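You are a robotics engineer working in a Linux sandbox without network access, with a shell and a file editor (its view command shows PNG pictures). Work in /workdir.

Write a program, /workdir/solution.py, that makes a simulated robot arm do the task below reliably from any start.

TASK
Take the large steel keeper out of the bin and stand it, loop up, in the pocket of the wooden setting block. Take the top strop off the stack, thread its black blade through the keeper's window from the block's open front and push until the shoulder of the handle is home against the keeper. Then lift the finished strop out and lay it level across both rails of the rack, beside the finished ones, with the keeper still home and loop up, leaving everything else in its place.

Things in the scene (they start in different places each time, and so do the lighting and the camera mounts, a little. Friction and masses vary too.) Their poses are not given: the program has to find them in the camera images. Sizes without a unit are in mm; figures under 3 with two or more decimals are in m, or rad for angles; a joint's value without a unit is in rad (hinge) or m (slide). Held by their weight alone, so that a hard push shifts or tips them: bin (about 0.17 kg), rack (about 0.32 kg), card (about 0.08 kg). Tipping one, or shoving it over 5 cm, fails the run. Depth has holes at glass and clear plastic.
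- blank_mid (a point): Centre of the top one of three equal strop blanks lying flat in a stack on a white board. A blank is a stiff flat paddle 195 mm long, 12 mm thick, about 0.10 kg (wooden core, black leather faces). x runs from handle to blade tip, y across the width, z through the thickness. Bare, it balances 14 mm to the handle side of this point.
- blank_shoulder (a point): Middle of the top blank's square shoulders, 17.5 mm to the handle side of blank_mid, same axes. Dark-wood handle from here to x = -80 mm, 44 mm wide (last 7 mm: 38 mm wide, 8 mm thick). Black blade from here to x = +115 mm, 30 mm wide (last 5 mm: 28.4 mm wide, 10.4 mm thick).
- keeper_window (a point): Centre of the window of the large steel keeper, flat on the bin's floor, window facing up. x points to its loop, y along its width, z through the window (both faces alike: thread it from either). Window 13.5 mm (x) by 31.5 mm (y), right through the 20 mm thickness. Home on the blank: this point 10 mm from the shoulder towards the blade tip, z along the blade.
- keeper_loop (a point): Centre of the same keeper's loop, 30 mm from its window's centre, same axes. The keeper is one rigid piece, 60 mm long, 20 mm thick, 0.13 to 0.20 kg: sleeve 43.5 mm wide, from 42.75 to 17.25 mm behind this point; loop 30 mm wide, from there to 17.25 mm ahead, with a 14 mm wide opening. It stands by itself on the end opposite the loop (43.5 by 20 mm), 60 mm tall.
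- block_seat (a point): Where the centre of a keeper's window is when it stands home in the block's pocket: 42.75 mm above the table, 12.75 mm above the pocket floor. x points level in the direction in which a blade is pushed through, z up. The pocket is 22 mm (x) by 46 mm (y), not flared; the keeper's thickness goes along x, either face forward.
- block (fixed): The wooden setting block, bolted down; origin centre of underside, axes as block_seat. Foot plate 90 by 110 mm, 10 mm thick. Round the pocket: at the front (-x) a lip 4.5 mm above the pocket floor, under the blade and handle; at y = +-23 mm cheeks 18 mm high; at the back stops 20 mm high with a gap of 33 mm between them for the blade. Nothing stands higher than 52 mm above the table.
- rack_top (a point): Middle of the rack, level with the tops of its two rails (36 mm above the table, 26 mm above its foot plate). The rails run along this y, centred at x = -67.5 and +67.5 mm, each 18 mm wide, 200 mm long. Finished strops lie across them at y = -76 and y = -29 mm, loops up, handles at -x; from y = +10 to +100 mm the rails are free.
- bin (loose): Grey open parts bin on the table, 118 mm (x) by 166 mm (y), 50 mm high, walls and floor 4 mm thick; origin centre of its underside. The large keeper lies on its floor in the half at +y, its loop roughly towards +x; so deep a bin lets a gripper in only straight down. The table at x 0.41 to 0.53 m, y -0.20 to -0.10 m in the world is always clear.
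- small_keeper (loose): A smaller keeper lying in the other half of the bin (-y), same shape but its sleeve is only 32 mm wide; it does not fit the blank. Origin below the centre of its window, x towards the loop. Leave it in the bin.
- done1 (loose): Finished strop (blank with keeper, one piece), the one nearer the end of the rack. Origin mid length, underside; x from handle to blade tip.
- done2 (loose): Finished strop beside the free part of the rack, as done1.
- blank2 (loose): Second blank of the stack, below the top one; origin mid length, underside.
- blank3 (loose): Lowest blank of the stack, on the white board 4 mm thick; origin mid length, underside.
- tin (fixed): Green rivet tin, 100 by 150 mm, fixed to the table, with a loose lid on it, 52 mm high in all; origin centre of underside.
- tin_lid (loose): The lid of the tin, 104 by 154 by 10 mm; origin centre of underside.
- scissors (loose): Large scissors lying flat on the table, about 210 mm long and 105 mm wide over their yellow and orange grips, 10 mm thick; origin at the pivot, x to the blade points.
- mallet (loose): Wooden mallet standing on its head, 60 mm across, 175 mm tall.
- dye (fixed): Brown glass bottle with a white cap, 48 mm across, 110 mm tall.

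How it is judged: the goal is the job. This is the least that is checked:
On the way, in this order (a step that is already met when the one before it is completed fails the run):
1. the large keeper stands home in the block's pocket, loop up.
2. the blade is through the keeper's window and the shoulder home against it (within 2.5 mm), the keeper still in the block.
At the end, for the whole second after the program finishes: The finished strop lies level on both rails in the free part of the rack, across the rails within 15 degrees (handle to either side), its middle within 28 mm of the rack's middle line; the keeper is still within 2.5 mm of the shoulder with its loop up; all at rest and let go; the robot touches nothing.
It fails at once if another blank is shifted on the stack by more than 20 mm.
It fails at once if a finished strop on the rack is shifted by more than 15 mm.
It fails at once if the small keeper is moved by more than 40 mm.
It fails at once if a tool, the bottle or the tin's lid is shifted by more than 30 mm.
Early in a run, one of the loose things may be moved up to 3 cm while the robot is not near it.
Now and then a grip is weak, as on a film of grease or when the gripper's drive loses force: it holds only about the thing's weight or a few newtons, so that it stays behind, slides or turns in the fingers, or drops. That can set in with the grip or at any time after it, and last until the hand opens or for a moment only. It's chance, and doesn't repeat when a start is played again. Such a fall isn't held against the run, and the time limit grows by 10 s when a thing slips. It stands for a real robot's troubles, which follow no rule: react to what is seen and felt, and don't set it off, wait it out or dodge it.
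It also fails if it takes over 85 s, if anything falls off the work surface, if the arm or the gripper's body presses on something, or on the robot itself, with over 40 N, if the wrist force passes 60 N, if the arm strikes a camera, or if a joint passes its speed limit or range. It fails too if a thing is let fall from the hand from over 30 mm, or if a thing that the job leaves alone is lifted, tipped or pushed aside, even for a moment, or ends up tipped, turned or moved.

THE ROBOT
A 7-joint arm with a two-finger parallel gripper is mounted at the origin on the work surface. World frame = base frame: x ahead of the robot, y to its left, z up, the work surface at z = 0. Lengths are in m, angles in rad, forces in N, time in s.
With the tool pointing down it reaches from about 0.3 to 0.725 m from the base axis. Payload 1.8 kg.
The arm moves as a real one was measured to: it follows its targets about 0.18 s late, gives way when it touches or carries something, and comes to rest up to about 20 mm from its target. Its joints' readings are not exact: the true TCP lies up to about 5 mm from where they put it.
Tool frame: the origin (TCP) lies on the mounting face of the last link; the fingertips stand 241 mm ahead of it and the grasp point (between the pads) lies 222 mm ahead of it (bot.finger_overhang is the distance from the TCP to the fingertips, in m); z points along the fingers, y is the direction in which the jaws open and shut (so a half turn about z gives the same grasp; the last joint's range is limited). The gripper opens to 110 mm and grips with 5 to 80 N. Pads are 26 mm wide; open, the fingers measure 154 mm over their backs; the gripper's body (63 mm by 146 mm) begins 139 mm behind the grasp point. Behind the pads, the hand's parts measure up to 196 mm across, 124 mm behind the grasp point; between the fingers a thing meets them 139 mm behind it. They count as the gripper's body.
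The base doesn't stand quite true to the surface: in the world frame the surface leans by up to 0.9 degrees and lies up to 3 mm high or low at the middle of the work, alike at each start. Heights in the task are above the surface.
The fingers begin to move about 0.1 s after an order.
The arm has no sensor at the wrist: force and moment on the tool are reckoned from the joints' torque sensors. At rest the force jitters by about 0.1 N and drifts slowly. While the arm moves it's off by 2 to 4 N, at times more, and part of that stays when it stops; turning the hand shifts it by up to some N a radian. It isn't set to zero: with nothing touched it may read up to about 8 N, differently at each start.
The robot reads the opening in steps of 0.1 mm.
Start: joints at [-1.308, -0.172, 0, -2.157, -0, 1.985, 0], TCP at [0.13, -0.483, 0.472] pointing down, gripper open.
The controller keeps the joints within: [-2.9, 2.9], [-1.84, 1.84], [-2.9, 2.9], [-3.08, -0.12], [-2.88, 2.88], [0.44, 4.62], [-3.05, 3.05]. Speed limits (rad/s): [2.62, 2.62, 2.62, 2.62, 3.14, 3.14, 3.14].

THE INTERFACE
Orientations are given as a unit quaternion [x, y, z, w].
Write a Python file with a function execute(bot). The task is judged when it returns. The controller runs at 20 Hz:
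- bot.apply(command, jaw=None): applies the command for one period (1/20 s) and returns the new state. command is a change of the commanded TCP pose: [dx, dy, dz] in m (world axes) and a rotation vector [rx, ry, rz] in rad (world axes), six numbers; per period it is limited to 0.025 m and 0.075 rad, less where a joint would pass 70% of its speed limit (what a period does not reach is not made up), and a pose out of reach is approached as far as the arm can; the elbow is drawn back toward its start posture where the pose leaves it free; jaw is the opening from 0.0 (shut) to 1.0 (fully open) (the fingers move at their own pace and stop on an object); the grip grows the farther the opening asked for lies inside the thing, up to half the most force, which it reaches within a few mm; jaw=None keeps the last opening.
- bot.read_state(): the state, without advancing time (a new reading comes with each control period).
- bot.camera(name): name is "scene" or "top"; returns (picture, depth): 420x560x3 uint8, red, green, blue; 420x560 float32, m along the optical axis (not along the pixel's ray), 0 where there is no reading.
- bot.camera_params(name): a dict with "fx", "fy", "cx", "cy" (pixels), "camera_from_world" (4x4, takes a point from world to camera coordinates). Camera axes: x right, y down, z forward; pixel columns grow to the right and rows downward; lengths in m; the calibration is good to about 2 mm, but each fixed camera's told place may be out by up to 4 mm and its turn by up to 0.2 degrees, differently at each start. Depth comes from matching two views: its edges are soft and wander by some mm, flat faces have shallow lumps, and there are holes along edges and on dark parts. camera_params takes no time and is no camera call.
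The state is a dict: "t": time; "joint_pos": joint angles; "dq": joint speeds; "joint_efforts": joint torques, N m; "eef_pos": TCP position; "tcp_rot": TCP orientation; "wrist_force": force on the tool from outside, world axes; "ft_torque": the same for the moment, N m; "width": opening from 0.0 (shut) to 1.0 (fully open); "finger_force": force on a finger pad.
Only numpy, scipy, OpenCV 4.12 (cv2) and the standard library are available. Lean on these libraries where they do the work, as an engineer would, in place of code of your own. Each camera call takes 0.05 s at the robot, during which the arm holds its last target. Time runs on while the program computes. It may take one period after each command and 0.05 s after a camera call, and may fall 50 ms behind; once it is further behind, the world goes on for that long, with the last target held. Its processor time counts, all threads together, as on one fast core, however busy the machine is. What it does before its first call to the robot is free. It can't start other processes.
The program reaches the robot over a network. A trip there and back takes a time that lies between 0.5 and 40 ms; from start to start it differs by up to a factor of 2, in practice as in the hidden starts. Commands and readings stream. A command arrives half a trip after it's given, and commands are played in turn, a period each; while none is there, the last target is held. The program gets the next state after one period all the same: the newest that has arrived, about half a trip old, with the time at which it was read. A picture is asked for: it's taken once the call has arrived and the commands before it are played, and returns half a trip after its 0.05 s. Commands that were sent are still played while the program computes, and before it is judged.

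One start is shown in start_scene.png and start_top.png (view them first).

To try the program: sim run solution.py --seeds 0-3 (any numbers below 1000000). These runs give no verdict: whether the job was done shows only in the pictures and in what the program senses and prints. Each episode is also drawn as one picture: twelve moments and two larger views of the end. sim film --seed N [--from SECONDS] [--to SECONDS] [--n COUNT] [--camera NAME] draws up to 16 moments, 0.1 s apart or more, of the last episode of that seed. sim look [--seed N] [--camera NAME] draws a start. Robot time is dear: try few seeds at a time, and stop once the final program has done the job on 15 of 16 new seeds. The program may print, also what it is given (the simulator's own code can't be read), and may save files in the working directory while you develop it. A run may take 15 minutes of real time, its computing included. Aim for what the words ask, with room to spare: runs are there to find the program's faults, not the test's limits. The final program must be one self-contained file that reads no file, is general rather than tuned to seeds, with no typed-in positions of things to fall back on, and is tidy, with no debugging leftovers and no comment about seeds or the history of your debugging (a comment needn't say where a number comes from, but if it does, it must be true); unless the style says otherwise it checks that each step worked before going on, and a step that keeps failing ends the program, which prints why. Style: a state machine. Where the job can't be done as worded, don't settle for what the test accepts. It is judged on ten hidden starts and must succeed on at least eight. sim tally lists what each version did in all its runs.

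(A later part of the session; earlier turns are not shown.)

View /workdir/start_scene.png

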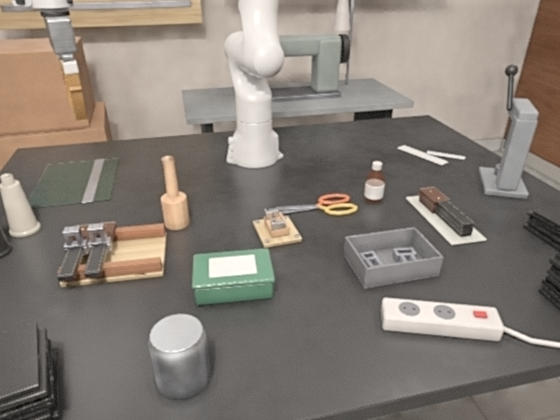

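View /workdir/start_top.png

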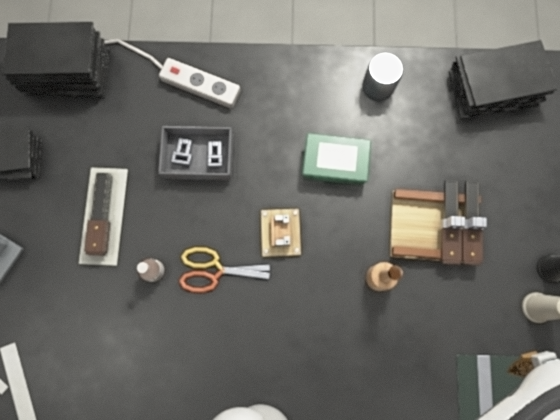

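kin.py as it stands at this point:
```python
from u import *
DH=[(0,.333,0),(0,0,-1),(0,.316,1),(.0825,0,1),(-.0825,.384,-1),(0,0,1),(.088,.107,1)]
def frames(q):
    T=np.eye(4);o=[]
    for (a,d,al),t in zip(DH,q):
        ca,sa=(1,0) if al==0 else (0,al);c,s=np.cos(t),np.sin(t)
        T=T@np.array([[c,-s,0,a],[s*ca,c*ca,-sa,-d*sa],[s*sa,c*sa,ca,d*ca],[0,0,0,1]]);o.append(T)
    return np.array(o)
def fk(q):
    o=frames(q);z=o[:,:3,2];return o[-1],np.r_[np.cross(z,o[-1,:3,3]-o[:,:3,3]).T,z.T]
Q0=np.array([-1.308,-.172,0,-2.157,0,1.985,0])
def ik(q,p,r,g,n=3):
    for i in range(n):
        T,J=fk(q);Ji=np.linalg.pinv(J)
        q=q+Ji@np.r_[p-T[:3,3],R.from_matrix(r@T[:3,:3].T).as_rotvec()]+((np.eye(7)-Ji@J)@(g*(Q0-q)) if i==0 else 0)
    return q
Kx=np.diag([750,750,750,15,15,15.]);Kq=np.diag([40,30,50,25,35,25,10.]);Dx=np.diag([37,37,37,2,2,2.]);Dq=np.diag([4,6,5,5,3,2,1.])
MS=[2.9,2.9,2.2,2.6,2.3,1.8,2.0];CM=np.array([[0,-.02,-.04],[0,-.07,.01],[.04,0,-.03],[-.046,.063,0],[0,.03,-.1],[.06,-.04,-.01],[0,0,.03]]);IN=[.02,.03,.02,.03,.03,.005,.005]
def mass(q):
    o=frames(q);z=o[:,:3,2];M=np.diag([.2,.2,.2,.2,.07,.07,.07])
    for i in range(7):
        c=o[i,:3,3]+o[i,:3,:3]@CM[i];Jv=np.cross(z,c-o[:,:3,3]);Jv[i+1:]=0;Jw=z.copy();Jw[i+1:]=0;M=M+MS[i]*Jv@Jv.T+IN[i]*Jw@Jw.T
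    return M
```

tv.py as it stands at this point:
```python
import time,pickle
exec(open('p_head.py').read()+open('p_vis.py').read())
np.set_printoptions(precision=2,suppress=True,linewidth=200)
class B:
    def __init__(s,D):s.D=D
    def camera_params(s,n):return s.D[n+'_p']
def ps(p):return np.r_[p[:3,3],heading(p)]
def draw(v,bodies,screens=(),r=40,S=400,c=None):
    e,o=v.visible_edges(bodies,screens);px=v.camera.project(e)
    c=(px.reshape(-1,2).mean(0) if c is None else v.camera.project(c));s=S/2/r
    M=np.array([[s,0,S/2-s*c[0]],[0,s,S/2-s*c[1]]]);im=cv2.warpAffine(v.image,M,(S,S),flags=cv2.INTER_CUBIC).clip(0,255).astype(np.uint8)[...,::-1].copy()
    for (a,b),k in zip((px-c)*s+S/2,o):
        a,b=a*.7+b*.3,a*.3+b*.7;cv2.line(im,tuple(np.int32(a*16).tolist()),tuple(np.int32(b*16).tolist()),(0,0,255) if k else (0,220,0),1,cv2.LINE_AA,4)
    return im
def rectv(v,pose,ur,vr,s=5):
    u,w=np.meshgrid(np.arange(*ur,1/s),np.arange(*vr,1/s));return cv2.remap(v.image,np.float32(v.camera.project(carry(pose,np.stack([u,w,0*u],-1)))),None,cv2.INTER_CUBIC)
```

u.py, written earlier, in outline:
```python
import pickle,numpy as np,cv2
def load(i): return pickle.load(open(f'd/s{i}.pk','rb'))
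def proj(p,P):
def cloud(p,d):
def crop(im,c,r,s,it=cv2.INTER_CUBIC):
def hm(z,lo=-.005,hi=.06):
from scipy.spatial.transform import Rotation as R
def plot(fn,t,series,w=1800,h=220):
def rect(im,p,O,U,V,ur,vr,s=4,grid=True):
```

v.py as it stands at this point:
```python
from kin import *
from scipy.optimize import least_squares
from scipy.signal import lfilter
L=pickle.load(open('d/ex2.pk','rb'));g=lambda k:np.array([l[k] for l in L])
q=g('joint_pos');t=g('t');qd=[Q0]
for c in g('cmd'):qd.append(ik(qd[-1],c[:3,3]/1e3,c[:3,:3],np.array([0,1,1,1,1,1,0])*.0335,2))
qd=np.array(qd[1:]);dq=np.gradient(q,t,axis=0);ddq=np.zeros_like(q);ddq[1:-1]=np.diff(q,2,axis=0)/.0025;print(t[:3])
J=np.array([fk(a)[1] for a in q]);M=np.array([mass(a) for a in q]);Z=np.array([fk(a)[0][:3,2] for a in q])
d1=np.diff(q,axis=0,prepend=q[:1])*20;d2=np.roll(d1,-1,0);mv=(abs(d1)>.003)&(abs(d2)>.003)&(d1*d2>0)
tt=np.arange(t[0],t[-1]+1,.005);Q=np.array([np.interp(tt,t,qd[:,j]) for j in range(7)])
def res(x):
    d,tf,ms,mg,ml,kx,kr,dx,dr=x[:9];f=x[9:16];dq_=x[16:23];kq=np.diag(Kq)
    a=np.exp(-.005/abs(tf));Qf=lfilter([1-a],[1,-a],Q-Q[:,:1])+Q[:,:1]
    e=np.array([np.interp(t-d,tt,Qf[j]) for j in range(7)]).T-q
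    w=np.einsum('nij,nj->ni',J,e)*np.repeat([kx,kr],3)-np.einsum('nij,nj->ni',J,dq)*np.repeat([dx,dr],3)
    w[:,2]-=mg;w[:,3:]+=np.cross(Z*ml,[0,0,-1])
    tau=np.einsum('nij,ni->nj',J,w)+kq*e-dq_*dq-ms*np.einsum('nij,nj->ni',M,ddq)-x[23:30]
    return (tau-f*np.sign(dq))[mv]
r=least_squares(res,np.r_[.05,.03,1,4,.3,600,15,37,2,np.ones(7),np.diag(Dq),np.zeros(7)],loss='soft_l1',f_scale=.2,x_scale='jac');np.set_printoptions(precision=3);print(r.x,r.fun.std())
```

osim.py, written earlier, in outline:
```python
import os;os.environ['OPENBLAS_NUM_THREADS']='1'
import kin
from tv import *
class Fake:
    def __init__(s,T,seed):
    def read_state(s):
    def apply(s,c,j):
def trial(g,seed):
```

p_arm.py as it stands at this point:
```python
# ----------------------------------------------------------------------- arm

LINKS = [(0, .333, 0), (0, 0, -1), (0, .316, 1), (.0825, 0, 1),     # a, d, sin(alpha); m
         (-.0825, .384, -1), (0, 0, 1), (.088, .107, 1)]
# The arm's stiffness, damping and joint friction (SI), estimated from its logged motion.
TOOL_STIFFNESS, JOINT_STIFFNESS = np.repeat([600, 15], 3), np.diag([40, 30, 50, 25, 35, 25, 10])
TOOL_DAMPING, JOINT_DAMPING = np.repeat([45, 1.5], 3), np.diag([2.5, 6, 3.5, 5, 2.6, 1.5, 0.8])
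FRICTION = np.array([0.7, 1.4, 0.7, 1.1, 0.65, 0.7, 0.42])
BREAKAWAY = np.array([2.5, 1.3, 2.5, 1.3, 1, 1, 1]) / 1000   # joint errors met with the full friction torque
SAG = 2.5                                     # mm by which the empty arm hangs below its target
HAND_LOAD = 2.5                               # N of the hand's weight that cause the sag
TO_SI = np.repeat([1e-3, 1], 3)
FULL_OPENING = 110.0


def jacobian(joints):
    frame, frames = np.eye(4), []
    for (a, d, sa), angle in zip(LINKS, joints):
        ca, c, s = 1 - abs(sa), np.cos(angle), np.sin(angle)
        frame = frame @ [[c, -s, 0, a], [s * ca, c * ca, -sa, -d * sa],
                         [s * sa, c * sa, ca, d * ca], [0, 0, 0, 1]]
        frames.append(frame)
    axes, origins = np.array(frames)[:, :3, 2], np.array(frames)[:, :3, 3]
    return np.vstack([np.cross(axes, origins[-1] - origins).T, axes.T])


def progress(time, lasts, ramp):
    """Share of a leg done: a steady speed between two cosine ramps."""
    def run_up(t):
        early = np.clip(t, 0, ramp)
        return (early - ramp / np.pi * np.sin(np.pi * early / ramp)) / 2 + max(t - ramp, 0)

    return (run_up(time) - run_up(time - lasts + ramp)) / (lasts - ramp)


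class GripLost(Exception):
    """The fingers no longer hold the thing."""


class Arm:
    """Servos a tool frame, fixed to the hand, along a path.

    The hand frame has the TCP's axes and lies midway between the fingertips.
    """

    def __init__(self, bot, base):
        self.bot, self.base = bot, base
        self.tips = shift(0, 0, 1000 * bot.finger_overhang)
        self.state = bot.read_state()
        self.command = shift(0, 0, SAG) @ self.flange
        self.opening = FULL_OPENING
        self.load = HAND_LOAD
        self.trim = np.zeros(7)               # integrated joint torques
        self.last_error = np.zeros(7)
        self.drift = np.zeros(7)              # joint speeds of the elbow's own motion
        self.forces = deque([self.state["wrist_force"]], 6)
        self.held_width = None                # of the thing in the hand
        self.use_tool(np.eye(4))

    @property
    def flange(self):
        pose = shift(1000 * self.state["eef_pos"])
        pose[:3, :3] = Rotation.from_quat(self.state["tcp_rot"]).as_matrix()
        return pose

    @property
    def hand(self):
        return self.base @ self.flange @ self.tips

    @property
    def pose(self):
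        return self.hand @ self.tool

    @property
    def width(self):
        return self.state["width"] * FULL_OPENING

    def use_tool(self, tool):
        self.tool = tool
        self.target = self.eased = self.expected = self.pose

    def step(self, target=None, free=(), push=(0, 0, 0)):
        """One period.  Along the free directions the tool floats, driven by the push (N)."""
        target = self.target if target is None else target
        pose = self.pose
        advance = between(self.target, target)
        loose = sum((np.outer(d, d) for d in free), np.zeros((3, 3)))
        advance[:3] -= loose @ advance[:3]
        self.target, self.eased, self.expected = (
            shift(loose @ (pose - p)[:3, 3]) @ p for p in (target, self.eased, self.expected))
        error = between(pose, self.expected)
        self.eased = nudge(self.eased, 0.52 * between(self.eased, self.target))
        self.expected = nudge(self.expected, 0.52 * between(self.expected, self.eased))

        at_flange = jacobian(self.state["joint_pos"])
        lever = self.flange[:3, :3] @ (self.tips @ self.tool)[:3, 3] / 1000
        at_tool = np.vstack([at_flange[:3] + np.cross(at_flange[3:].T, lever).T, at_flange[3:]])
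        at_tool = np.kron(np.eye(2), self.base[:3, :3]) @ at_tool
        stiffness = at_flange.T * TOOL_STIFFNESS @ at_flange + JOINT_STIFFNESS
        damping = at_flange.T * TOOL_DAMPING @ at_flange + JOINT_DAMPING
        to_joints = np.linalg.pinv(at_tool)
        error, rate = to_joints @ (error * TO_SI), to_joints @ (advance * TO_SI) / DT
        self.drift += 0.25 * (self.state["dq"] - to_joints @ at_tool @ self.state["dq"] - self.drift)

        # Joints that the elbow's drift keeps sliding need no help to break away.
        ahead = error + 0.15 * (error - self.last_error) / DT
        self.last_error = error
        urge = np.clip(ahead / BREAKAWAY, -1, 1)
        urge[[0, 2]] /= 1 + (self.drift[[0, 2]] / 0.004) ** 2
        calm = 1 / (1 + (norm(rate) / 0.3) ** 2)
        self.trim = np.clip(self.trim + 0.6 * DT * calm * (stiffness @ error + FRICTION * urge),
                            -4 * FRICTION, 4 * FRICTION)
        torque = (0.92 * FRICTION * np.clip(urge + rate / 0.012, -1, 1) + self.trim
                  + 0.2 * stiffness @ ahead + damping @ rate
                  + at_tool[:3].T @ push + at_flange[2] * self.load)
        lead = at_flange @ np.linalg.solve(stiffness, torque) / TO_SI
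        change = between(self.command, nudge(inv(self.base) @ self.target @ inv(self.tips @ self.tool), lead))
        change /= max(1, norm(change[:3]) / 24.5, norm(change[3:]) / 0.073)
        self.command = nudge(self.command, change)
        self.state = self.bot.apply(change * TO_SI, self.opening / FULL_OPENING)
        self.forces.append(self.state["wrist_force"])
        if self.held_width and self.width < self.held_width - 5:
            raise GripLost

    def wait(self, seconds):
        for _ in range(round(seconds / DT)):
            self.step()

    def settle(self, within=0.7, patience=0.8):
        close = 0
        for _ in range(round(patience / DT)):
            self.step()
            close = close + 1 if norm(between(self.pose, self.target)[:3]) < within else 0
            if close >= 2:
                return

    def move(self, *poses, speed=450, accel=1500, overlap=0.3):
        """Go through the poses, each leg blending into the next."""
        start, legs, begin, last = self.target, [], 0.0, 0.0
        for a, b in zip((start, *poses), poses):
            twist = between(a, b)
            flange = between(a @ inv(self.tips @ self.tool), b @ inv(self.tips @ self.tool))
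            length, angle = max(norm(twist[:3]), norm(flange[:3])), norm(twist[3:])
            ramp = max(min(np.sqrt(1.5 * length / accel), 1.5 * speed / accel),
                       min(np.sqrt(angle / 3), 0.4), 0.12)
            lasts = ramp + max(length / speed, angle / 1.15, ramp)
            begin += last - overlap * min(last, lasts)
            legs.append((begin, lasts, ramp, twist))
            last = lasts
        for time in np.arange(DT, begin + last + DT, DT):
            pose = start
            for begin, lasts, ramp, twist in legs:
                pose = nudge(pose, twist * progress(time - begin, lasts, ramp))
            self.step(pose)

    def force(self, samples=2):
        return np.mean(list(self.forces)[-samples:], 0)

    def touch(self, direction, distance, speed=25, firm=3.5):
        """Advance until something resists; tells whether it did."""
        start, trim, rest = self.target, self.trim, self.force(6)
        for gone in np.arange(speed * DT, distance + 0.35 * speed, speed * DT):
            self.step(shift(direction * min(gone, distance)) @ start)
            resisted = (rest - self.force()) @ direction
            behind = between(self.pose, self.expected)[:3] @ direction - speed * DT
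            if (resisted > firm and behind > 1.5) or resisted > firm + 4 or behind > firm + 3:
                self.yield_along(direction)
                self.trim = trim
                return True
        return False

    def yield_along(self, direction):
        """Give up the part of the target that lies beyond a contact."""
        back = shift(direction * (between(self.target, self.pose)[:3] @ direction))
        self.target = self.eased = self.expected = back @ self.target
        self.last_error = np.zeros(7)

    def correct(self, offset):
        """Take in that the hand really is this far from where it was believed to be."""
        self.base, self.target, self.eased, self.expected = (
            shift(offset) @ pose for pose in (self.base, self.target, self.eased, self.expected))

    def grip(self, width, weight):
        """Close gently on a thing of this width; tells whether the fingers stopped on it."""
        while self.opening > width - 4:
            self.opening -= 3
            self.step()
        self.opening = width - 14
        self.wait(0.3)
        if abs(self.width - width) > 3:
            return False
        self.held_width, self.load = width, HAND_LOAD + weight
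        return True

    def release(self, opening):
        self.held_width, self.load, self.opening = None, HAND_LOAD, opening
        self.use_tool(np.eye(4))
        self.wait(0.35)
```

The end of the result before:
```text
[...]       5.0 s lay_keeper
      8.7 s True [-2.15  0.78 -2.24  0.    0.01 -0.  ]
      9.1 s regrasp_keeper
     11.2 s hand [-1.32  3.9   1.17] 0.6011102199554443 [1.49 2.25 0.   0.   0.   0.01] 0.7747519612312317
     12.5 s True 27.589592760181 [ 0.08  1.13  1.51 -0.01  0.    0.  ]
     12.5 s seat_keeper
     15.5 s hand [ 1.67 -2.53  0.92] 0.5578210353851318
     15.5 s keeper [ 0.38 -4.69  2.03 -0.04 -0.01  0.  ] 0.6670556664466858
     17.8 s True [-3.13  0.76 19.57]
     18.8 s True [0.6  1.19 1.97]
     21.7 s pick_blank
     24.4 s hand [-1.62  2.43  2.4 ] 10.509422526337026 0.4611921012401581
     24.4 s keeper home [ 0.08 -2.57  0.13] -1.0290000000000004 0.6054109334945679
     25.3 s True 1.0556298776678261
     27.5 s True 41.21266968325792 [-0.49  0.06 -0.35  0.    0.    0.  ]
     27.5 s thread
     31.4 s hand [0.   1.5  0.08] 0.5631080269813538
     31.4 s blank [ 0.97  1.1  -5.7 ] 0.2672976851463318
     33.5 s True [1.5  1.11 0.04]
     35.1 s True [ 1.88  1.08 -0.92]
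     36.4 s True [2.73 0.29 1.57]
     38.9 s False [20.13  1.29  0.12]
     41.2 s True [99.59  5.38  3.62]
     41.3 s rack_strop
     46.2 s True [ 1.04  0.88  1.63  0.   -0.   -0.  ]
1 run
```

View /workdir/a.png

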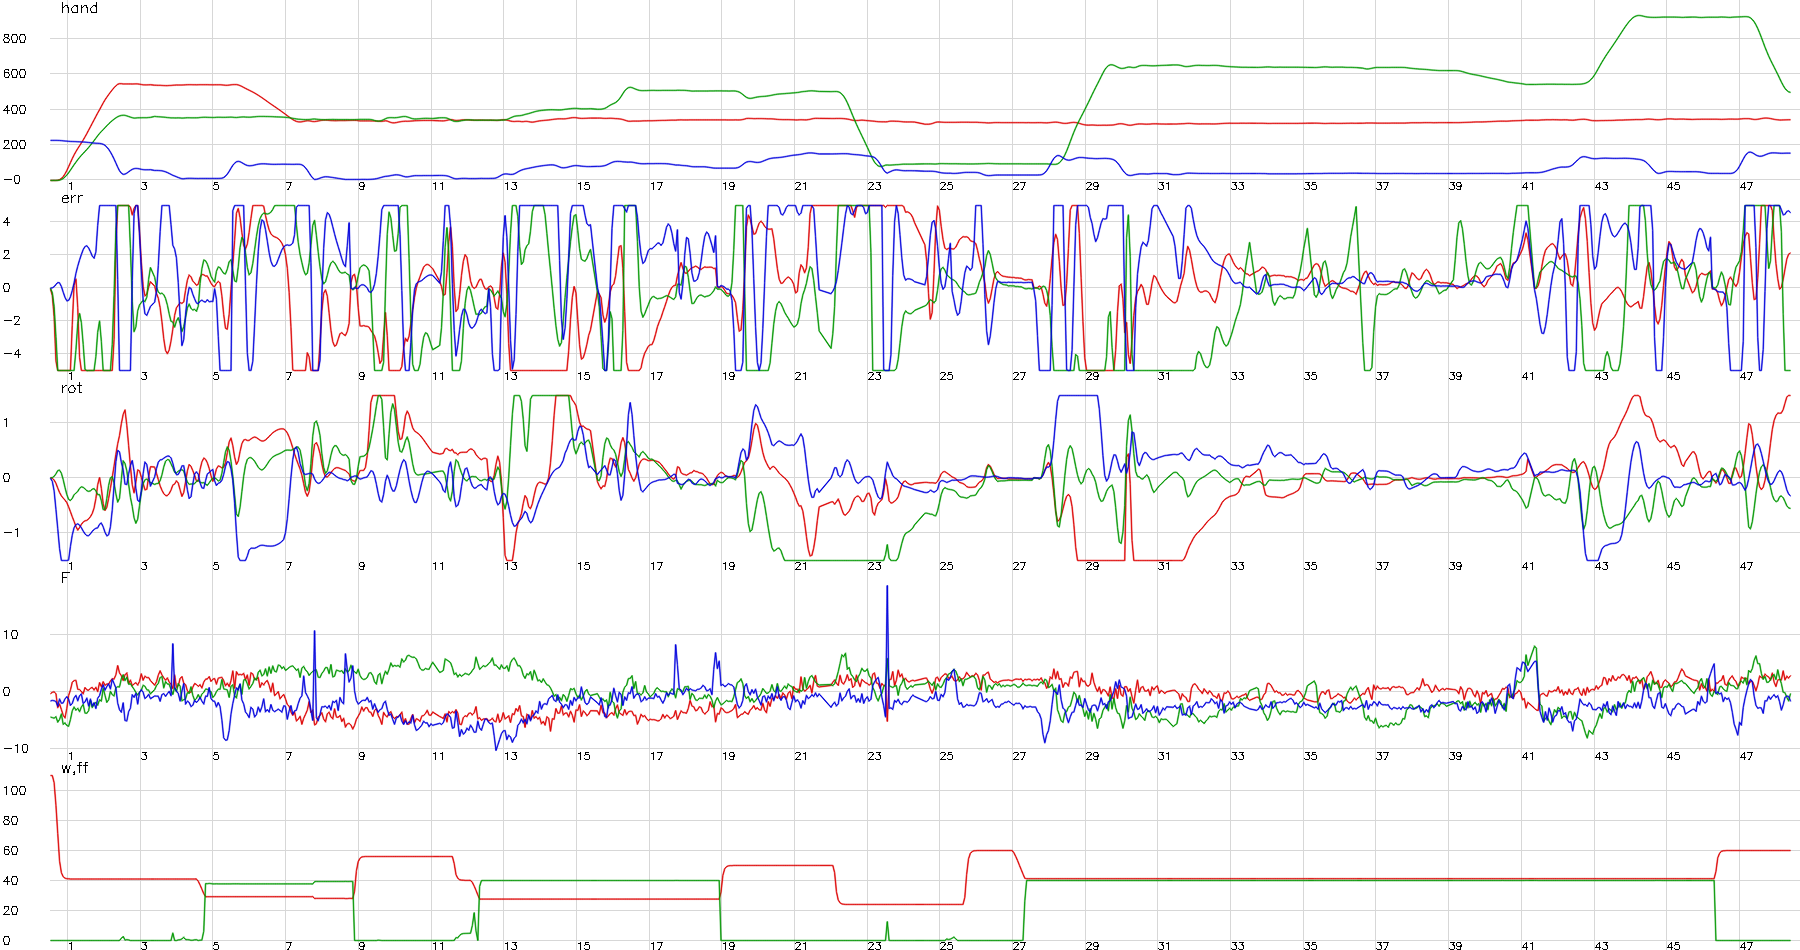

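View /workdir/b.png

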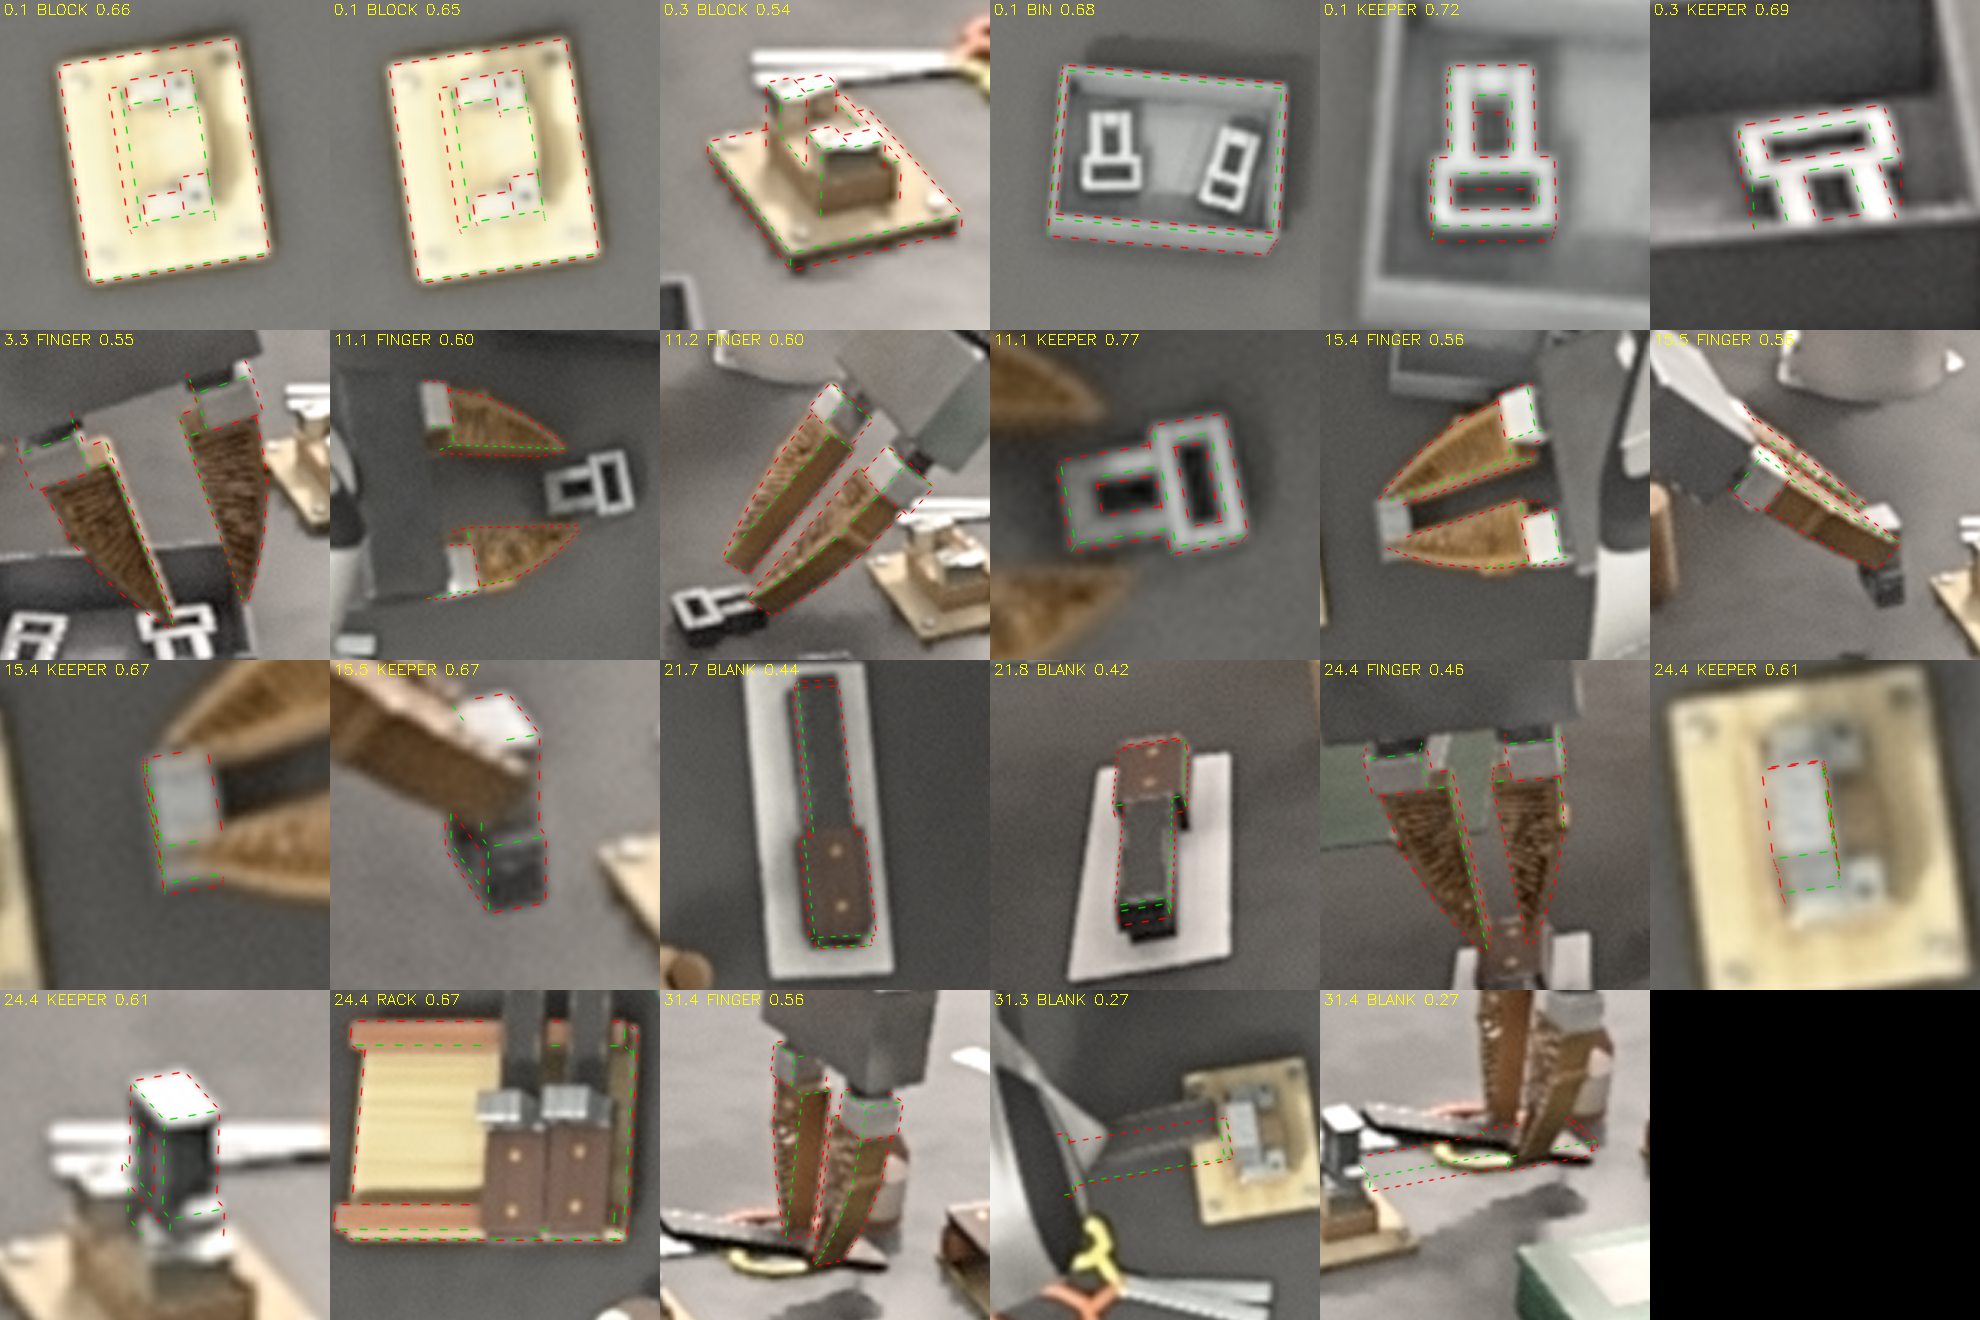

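```bash
cd /workdir; cat > v.py <<'E'
from kin import *
from scipy.optimize import nnls
L=pickle.load(open('d/run1.pk','rb'))['L'];A=[];b=[]
for l in L[::20]:
    q=l['joint_pos'];o=frames(q);z=o[:,:3,2];c=[]
    for i in(3,5,6):
        Jv=np.cross(z,o[i,:3,3]-o[:,:3,3]);Jv[i+1:]=0;c.append((Jv@Jv.T).ravel())
    c+=[np.diag([1,1,1,1,0,0,0]).ravel(),np.diag([0,0,0,0,1,1,1]).ravel()];A.append(np.array(c).T);b.append(mass(q).ravel()*1.5)
print(nnls(np.vstack(A),np.hstack(b)))
from tv import *
from u import addgrid
A=[]
for i in range(8):
    D=pickle.load(open(f'd/s{i}.pk','rb'));b=B(D)
    top,sc=[View(Camera(b,n),D[n][:3]) for n in('top','scene')];base=level_cameras([top,sc]);H=top.height_map()
    st,m3=match_heights(H,BLANK.at(shift(0,0,34)),range(-20,21,5),floor=4);p,_=fit_lying([top],BLANK,st@shift(0,0,34))
    g=rectv(top,p@shift(0,0,6),(-80,0),(-15,15),4).mean(-1);g=cv2.GaussianBlur(g,(0,0),6)-cv2.GaussianBlur(g,(0,0),14)
    r=[np.array(np.unravel_index(g[30:90,a:a+70].argmax(),(60,70)))[::-1]/4+[a/4-80,-7.5] for a in(50,210)];print(r)
    p=p@shift(*(np.mean(r,0)+[40,0]),0);A.append(rectv(top,p@shift(0,0,6),(-100,140),(-35,35),7))
cv2.imwrite('b.png',np.vstack([addgrid(np.mean([A[i] for i in k],0).clip(0,255).astype(np.uint8)[...,::-1].copy(),(-100,),(-35,),7) for k in([0,1,2,3,4,7],[5,6])]))
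E
python3 v.py
```

View /workdir/b.png

```bash
cd /workdir; cp $(ls -t pics/film* | head -1) c.png
```

View /workdir/c.png

```text
(array([7.99, 4.52, 4.54, 0.31, 0.14]), 1.4588391448587956)
[array([-57.75,   0.25]), array([-18.25,   0.75])]
[array([-51.75,   0.5 ]), array([-11.75,   0.5 ])]
[array([-58.5,   1.5]), array([-18.5 ,   1.25])]
[array([-55.75,   2.25]), array([-16.25,   1.75])]
[array([-59.25,  -1.  ]), array([-19.75,  -1.25])]
[array([-59.25,   1.25]), array([-19.5,   1. ])]
[array([-61.5,   0.5]), array([-21.75,   0.5 ])]
[array([-56.  ,   1.75]), array([-15.5 ,   1.75])]
```

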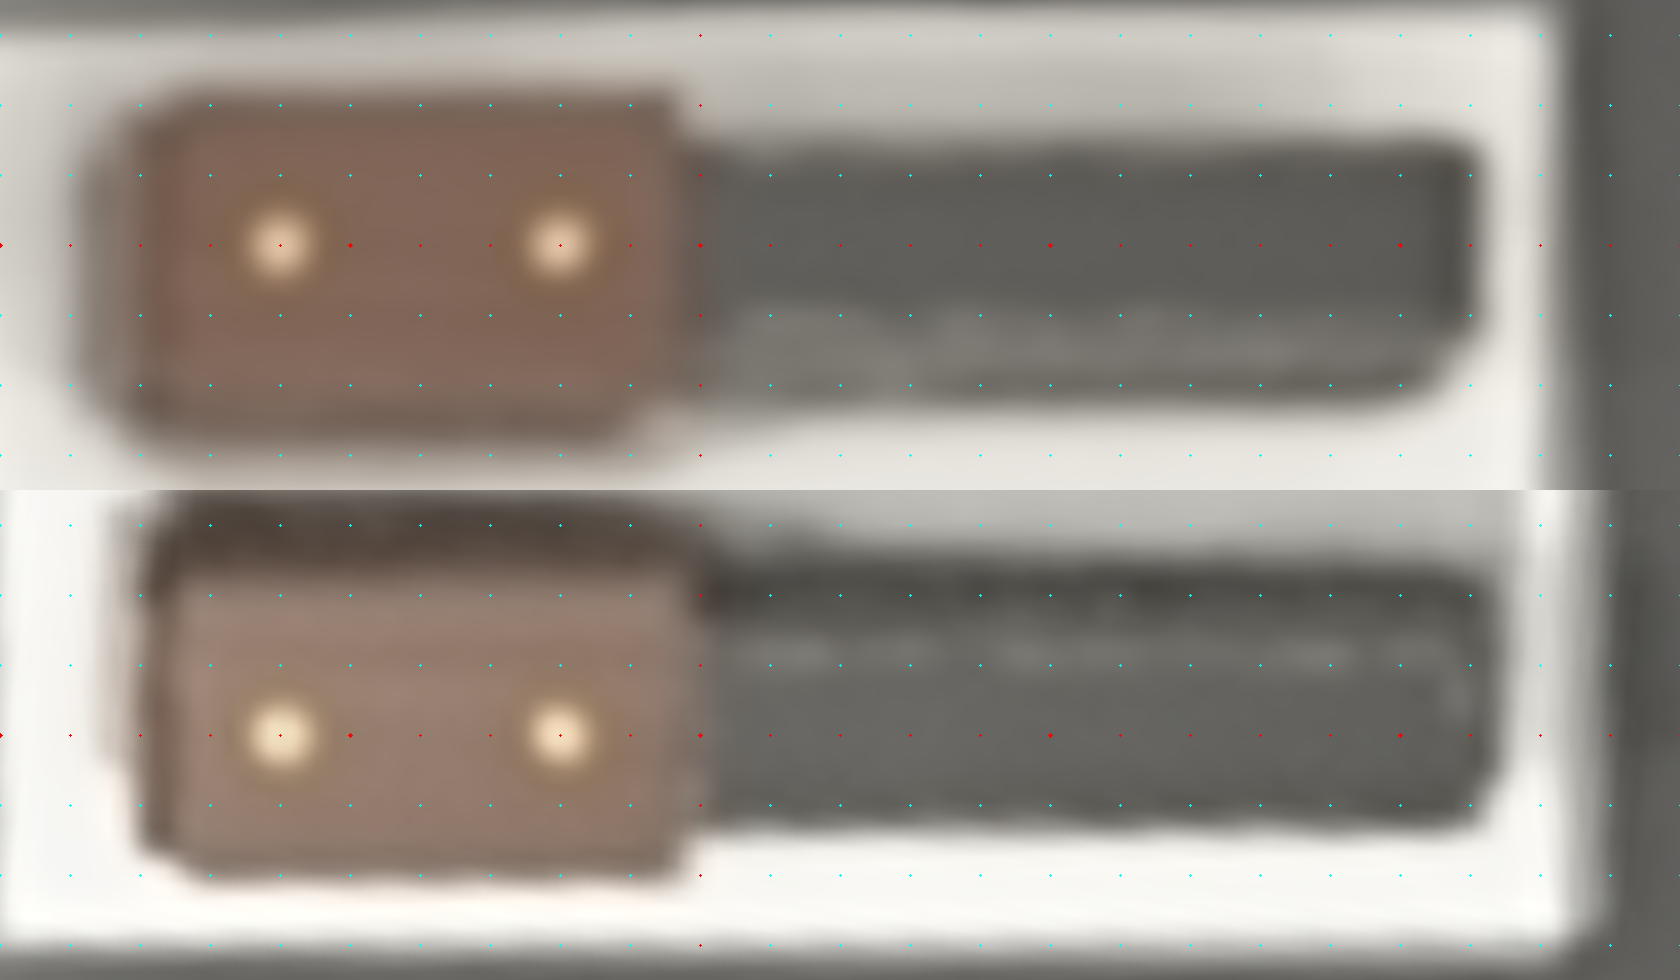

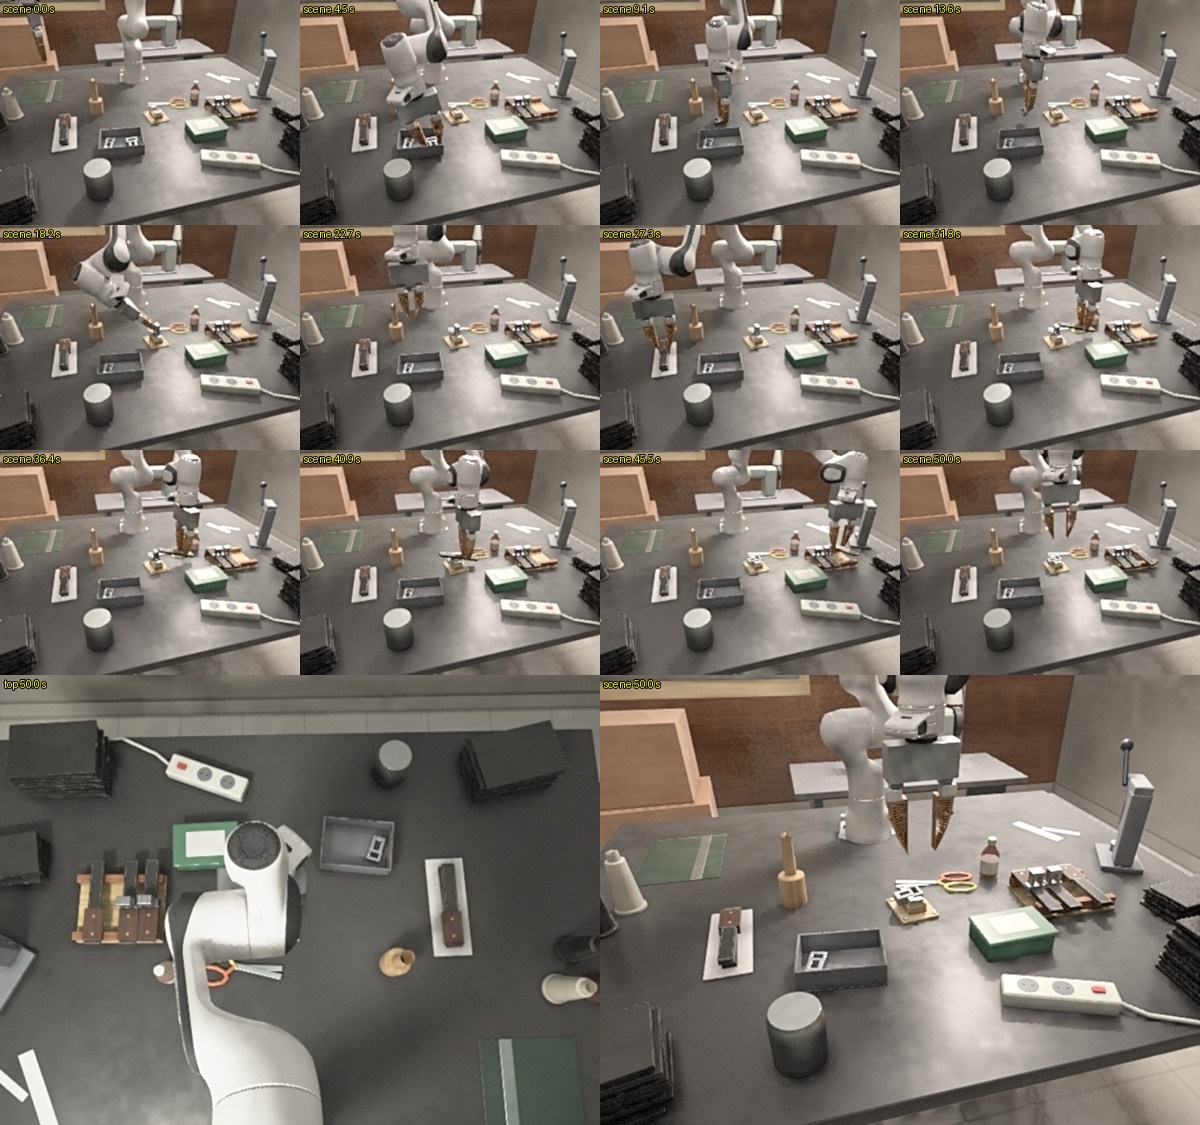

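```bash
cd /workdir; python3 - <<'E'
s=open('p_arm.py').read()
s=s.replace("def jacobian(joints):\n",'def arm_model(joints):\n    """The TCP\'s Jacobian and a rough inertia matrix."""\n')
s=s.replace("""    return np.vstack([np.cross(axes, origins[-1] - origins).T, axes.T])
""","""    inertia = ROTOR_INERTIA.copy()
    for joint, mass in POINT_MASSES.items():
        lever = np.cross(axes, origins[joint] - origins)[:joint + 1]
        inertia[:joint + 1, :joint + 1] += mass * lever @ lever.T
    return np.vstack([np.cross(axes, origins[-1] - origins).T, axes.T]), inertia
""")
s=s.replace("BREAKAWAY =","POINT_MASSES, ROTOR_INERTIA = {3: 7.0, 5: 4.0, 6: 4.0}, np.diag([0.27] * 4 + [0.1] * 3)\nSPEED_LIMITS = np.array([2.62] * 4 + [3.14] * 3)\nBREAKAWAY =")
s=s.replace("at_flange = jacobian(","at_flange, inertia = arm_model(")
s=s.replace("+ damping @ rate\n","+ damping @ rate + inertia @ speeding\n")
s=s.replace("        self.drift +=","        speeding = np.clip((rate - self.last_rate) / DT, -4, 4) * min(1, norm(rate + self.last_rate) / 0.4)\n        self.last_rate = rate\n        self.drift +=")
s=s.replace("        self.last_error = np.zeros(7)\n        self.drift","        self.last_error, self.last_rate = np.zeros(7), np.zeros(7)\n        self.drift")
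s=s.replace("norm(change[3:]) / 0.073)","norm(change[3:]) / 0.073,\n                      *abs(np.linalg.pinv(at_flange) @ (change * TO_SI)) / (0.55 * SPEED_LIMITS * DT))")
s=s.replace("""        self.tool = tool
        self.target = self.eased = self.expected = self.pose
""","""        self.target, self.eased, self.expected = (
            pose @ inv(self.tool) @ tool for pose in (self.target, self.eased, self.expected))
        self.tool = tool
""")
s=s.replace("hand\n        self.use_tool(np.eye(4))\n","hand\n        self.tool = np.eye(4)\n        self.target = self.eased = self.expected = self.pose\n")
s=s.replace("speed=450, accel=1500","speed=400, accel=800").replace("np.sqrt(angle / 3), 0.4","np.sqrt(angle / 2), 0.5").replace("angle / 1.15","angle / 1.0")
open('p_arm.py','w').write(s)
E
cat > v.py <<'E'
from osim import *
T=placed(470,-390,40,0)@DOWN;S=[]
for sd in range(3):
    arm=Arm(Fake(T,sd),np.eye(4));E=[];st=arm.step
    def step(*a,**k):st(*a,**k);E.append(np.r_[between(arm.expected,arm.pose)[:3],arm.pose[2,3]])
    arm.step=step;arm.wait(.5);g=placed(470,170,125,-90)@DOWN
    arm.move(shift(0,0,85)@T,g,shift(0,0,-85)@g);arm.wait(1);arm.move(shift(0,0,-65)@g);arm.wait(1);E=np.array(E);S.append(('e',E[:,:3]))
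kin.plot('a.png',np.arange(len(E))*.05,S+[('z',E[:,3])],1200,160)
for gam in(1,1.6,2.2):
  o=[]
  for i in range(8):
    D=pickle.load(open(f'd/s{i}.pk','rb'));b=B(D)
    top,sc=[View(Camera(b,n),D[n][:3]) for n in('top','scene')];base=level_cameras([top,sc]);H=top.height_map()
    bl,_=match_heights(H,BLOCK.parts,range(-110,-69,5),np.array([470,0.]),80);bl,_=fit_lying([top],BLOCK,bl);bl,_=fit_lying([top],BLOCK,bl,2,2)
    top.image=255*(top.image/255)**gam
    def edge(z,ax,c,o0,o1):
        rg=[(c-4,c+4),(o0,o1)][::1 if ax==0 else -1];g=rectv(top,bl@shift(0,0,z),*rg,10).mean(-1).mean(ax);d=abs(g[23:]-g[:-23]);return (d.argmax()+11.5)/10-4
    o.append([edge(10,0,-45,-45,45),edge(10,0,45,-45,45),edge(10,1,-55,-35,35),edge(10,1,55,-35,35),edge(48,1,-35,-10,5),edge(48,1,35,-10,5),edge(48,1,-23,-10,5),edge(48,1,23,-10,5)])
  print(gam,np.mean(o,0),np.std(o,0))
E
python3 v.py
```

View /workdir/a.png

```text
1 [-0.57  0.89 -0.93  0.65  0.4  -1.16  0.27 -0.47] [0.36 0.22 0.38 0.26 0.5  1.09 0.93 0.56]
1.6 [-0.22  0.52 -0.59  0.3   0.59 -1.23  0.16 -0.34] [0.37 0.19 0.36 0.26 0.51 1.07 0.91 0.58]
2.2 [ 0.1   0.16 -0.26 -0.06  0.75 -1.29  0.04 -0.19] [0.39 0.2  0.41 0.27 0.53 1.05 0.93 0.59]
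```

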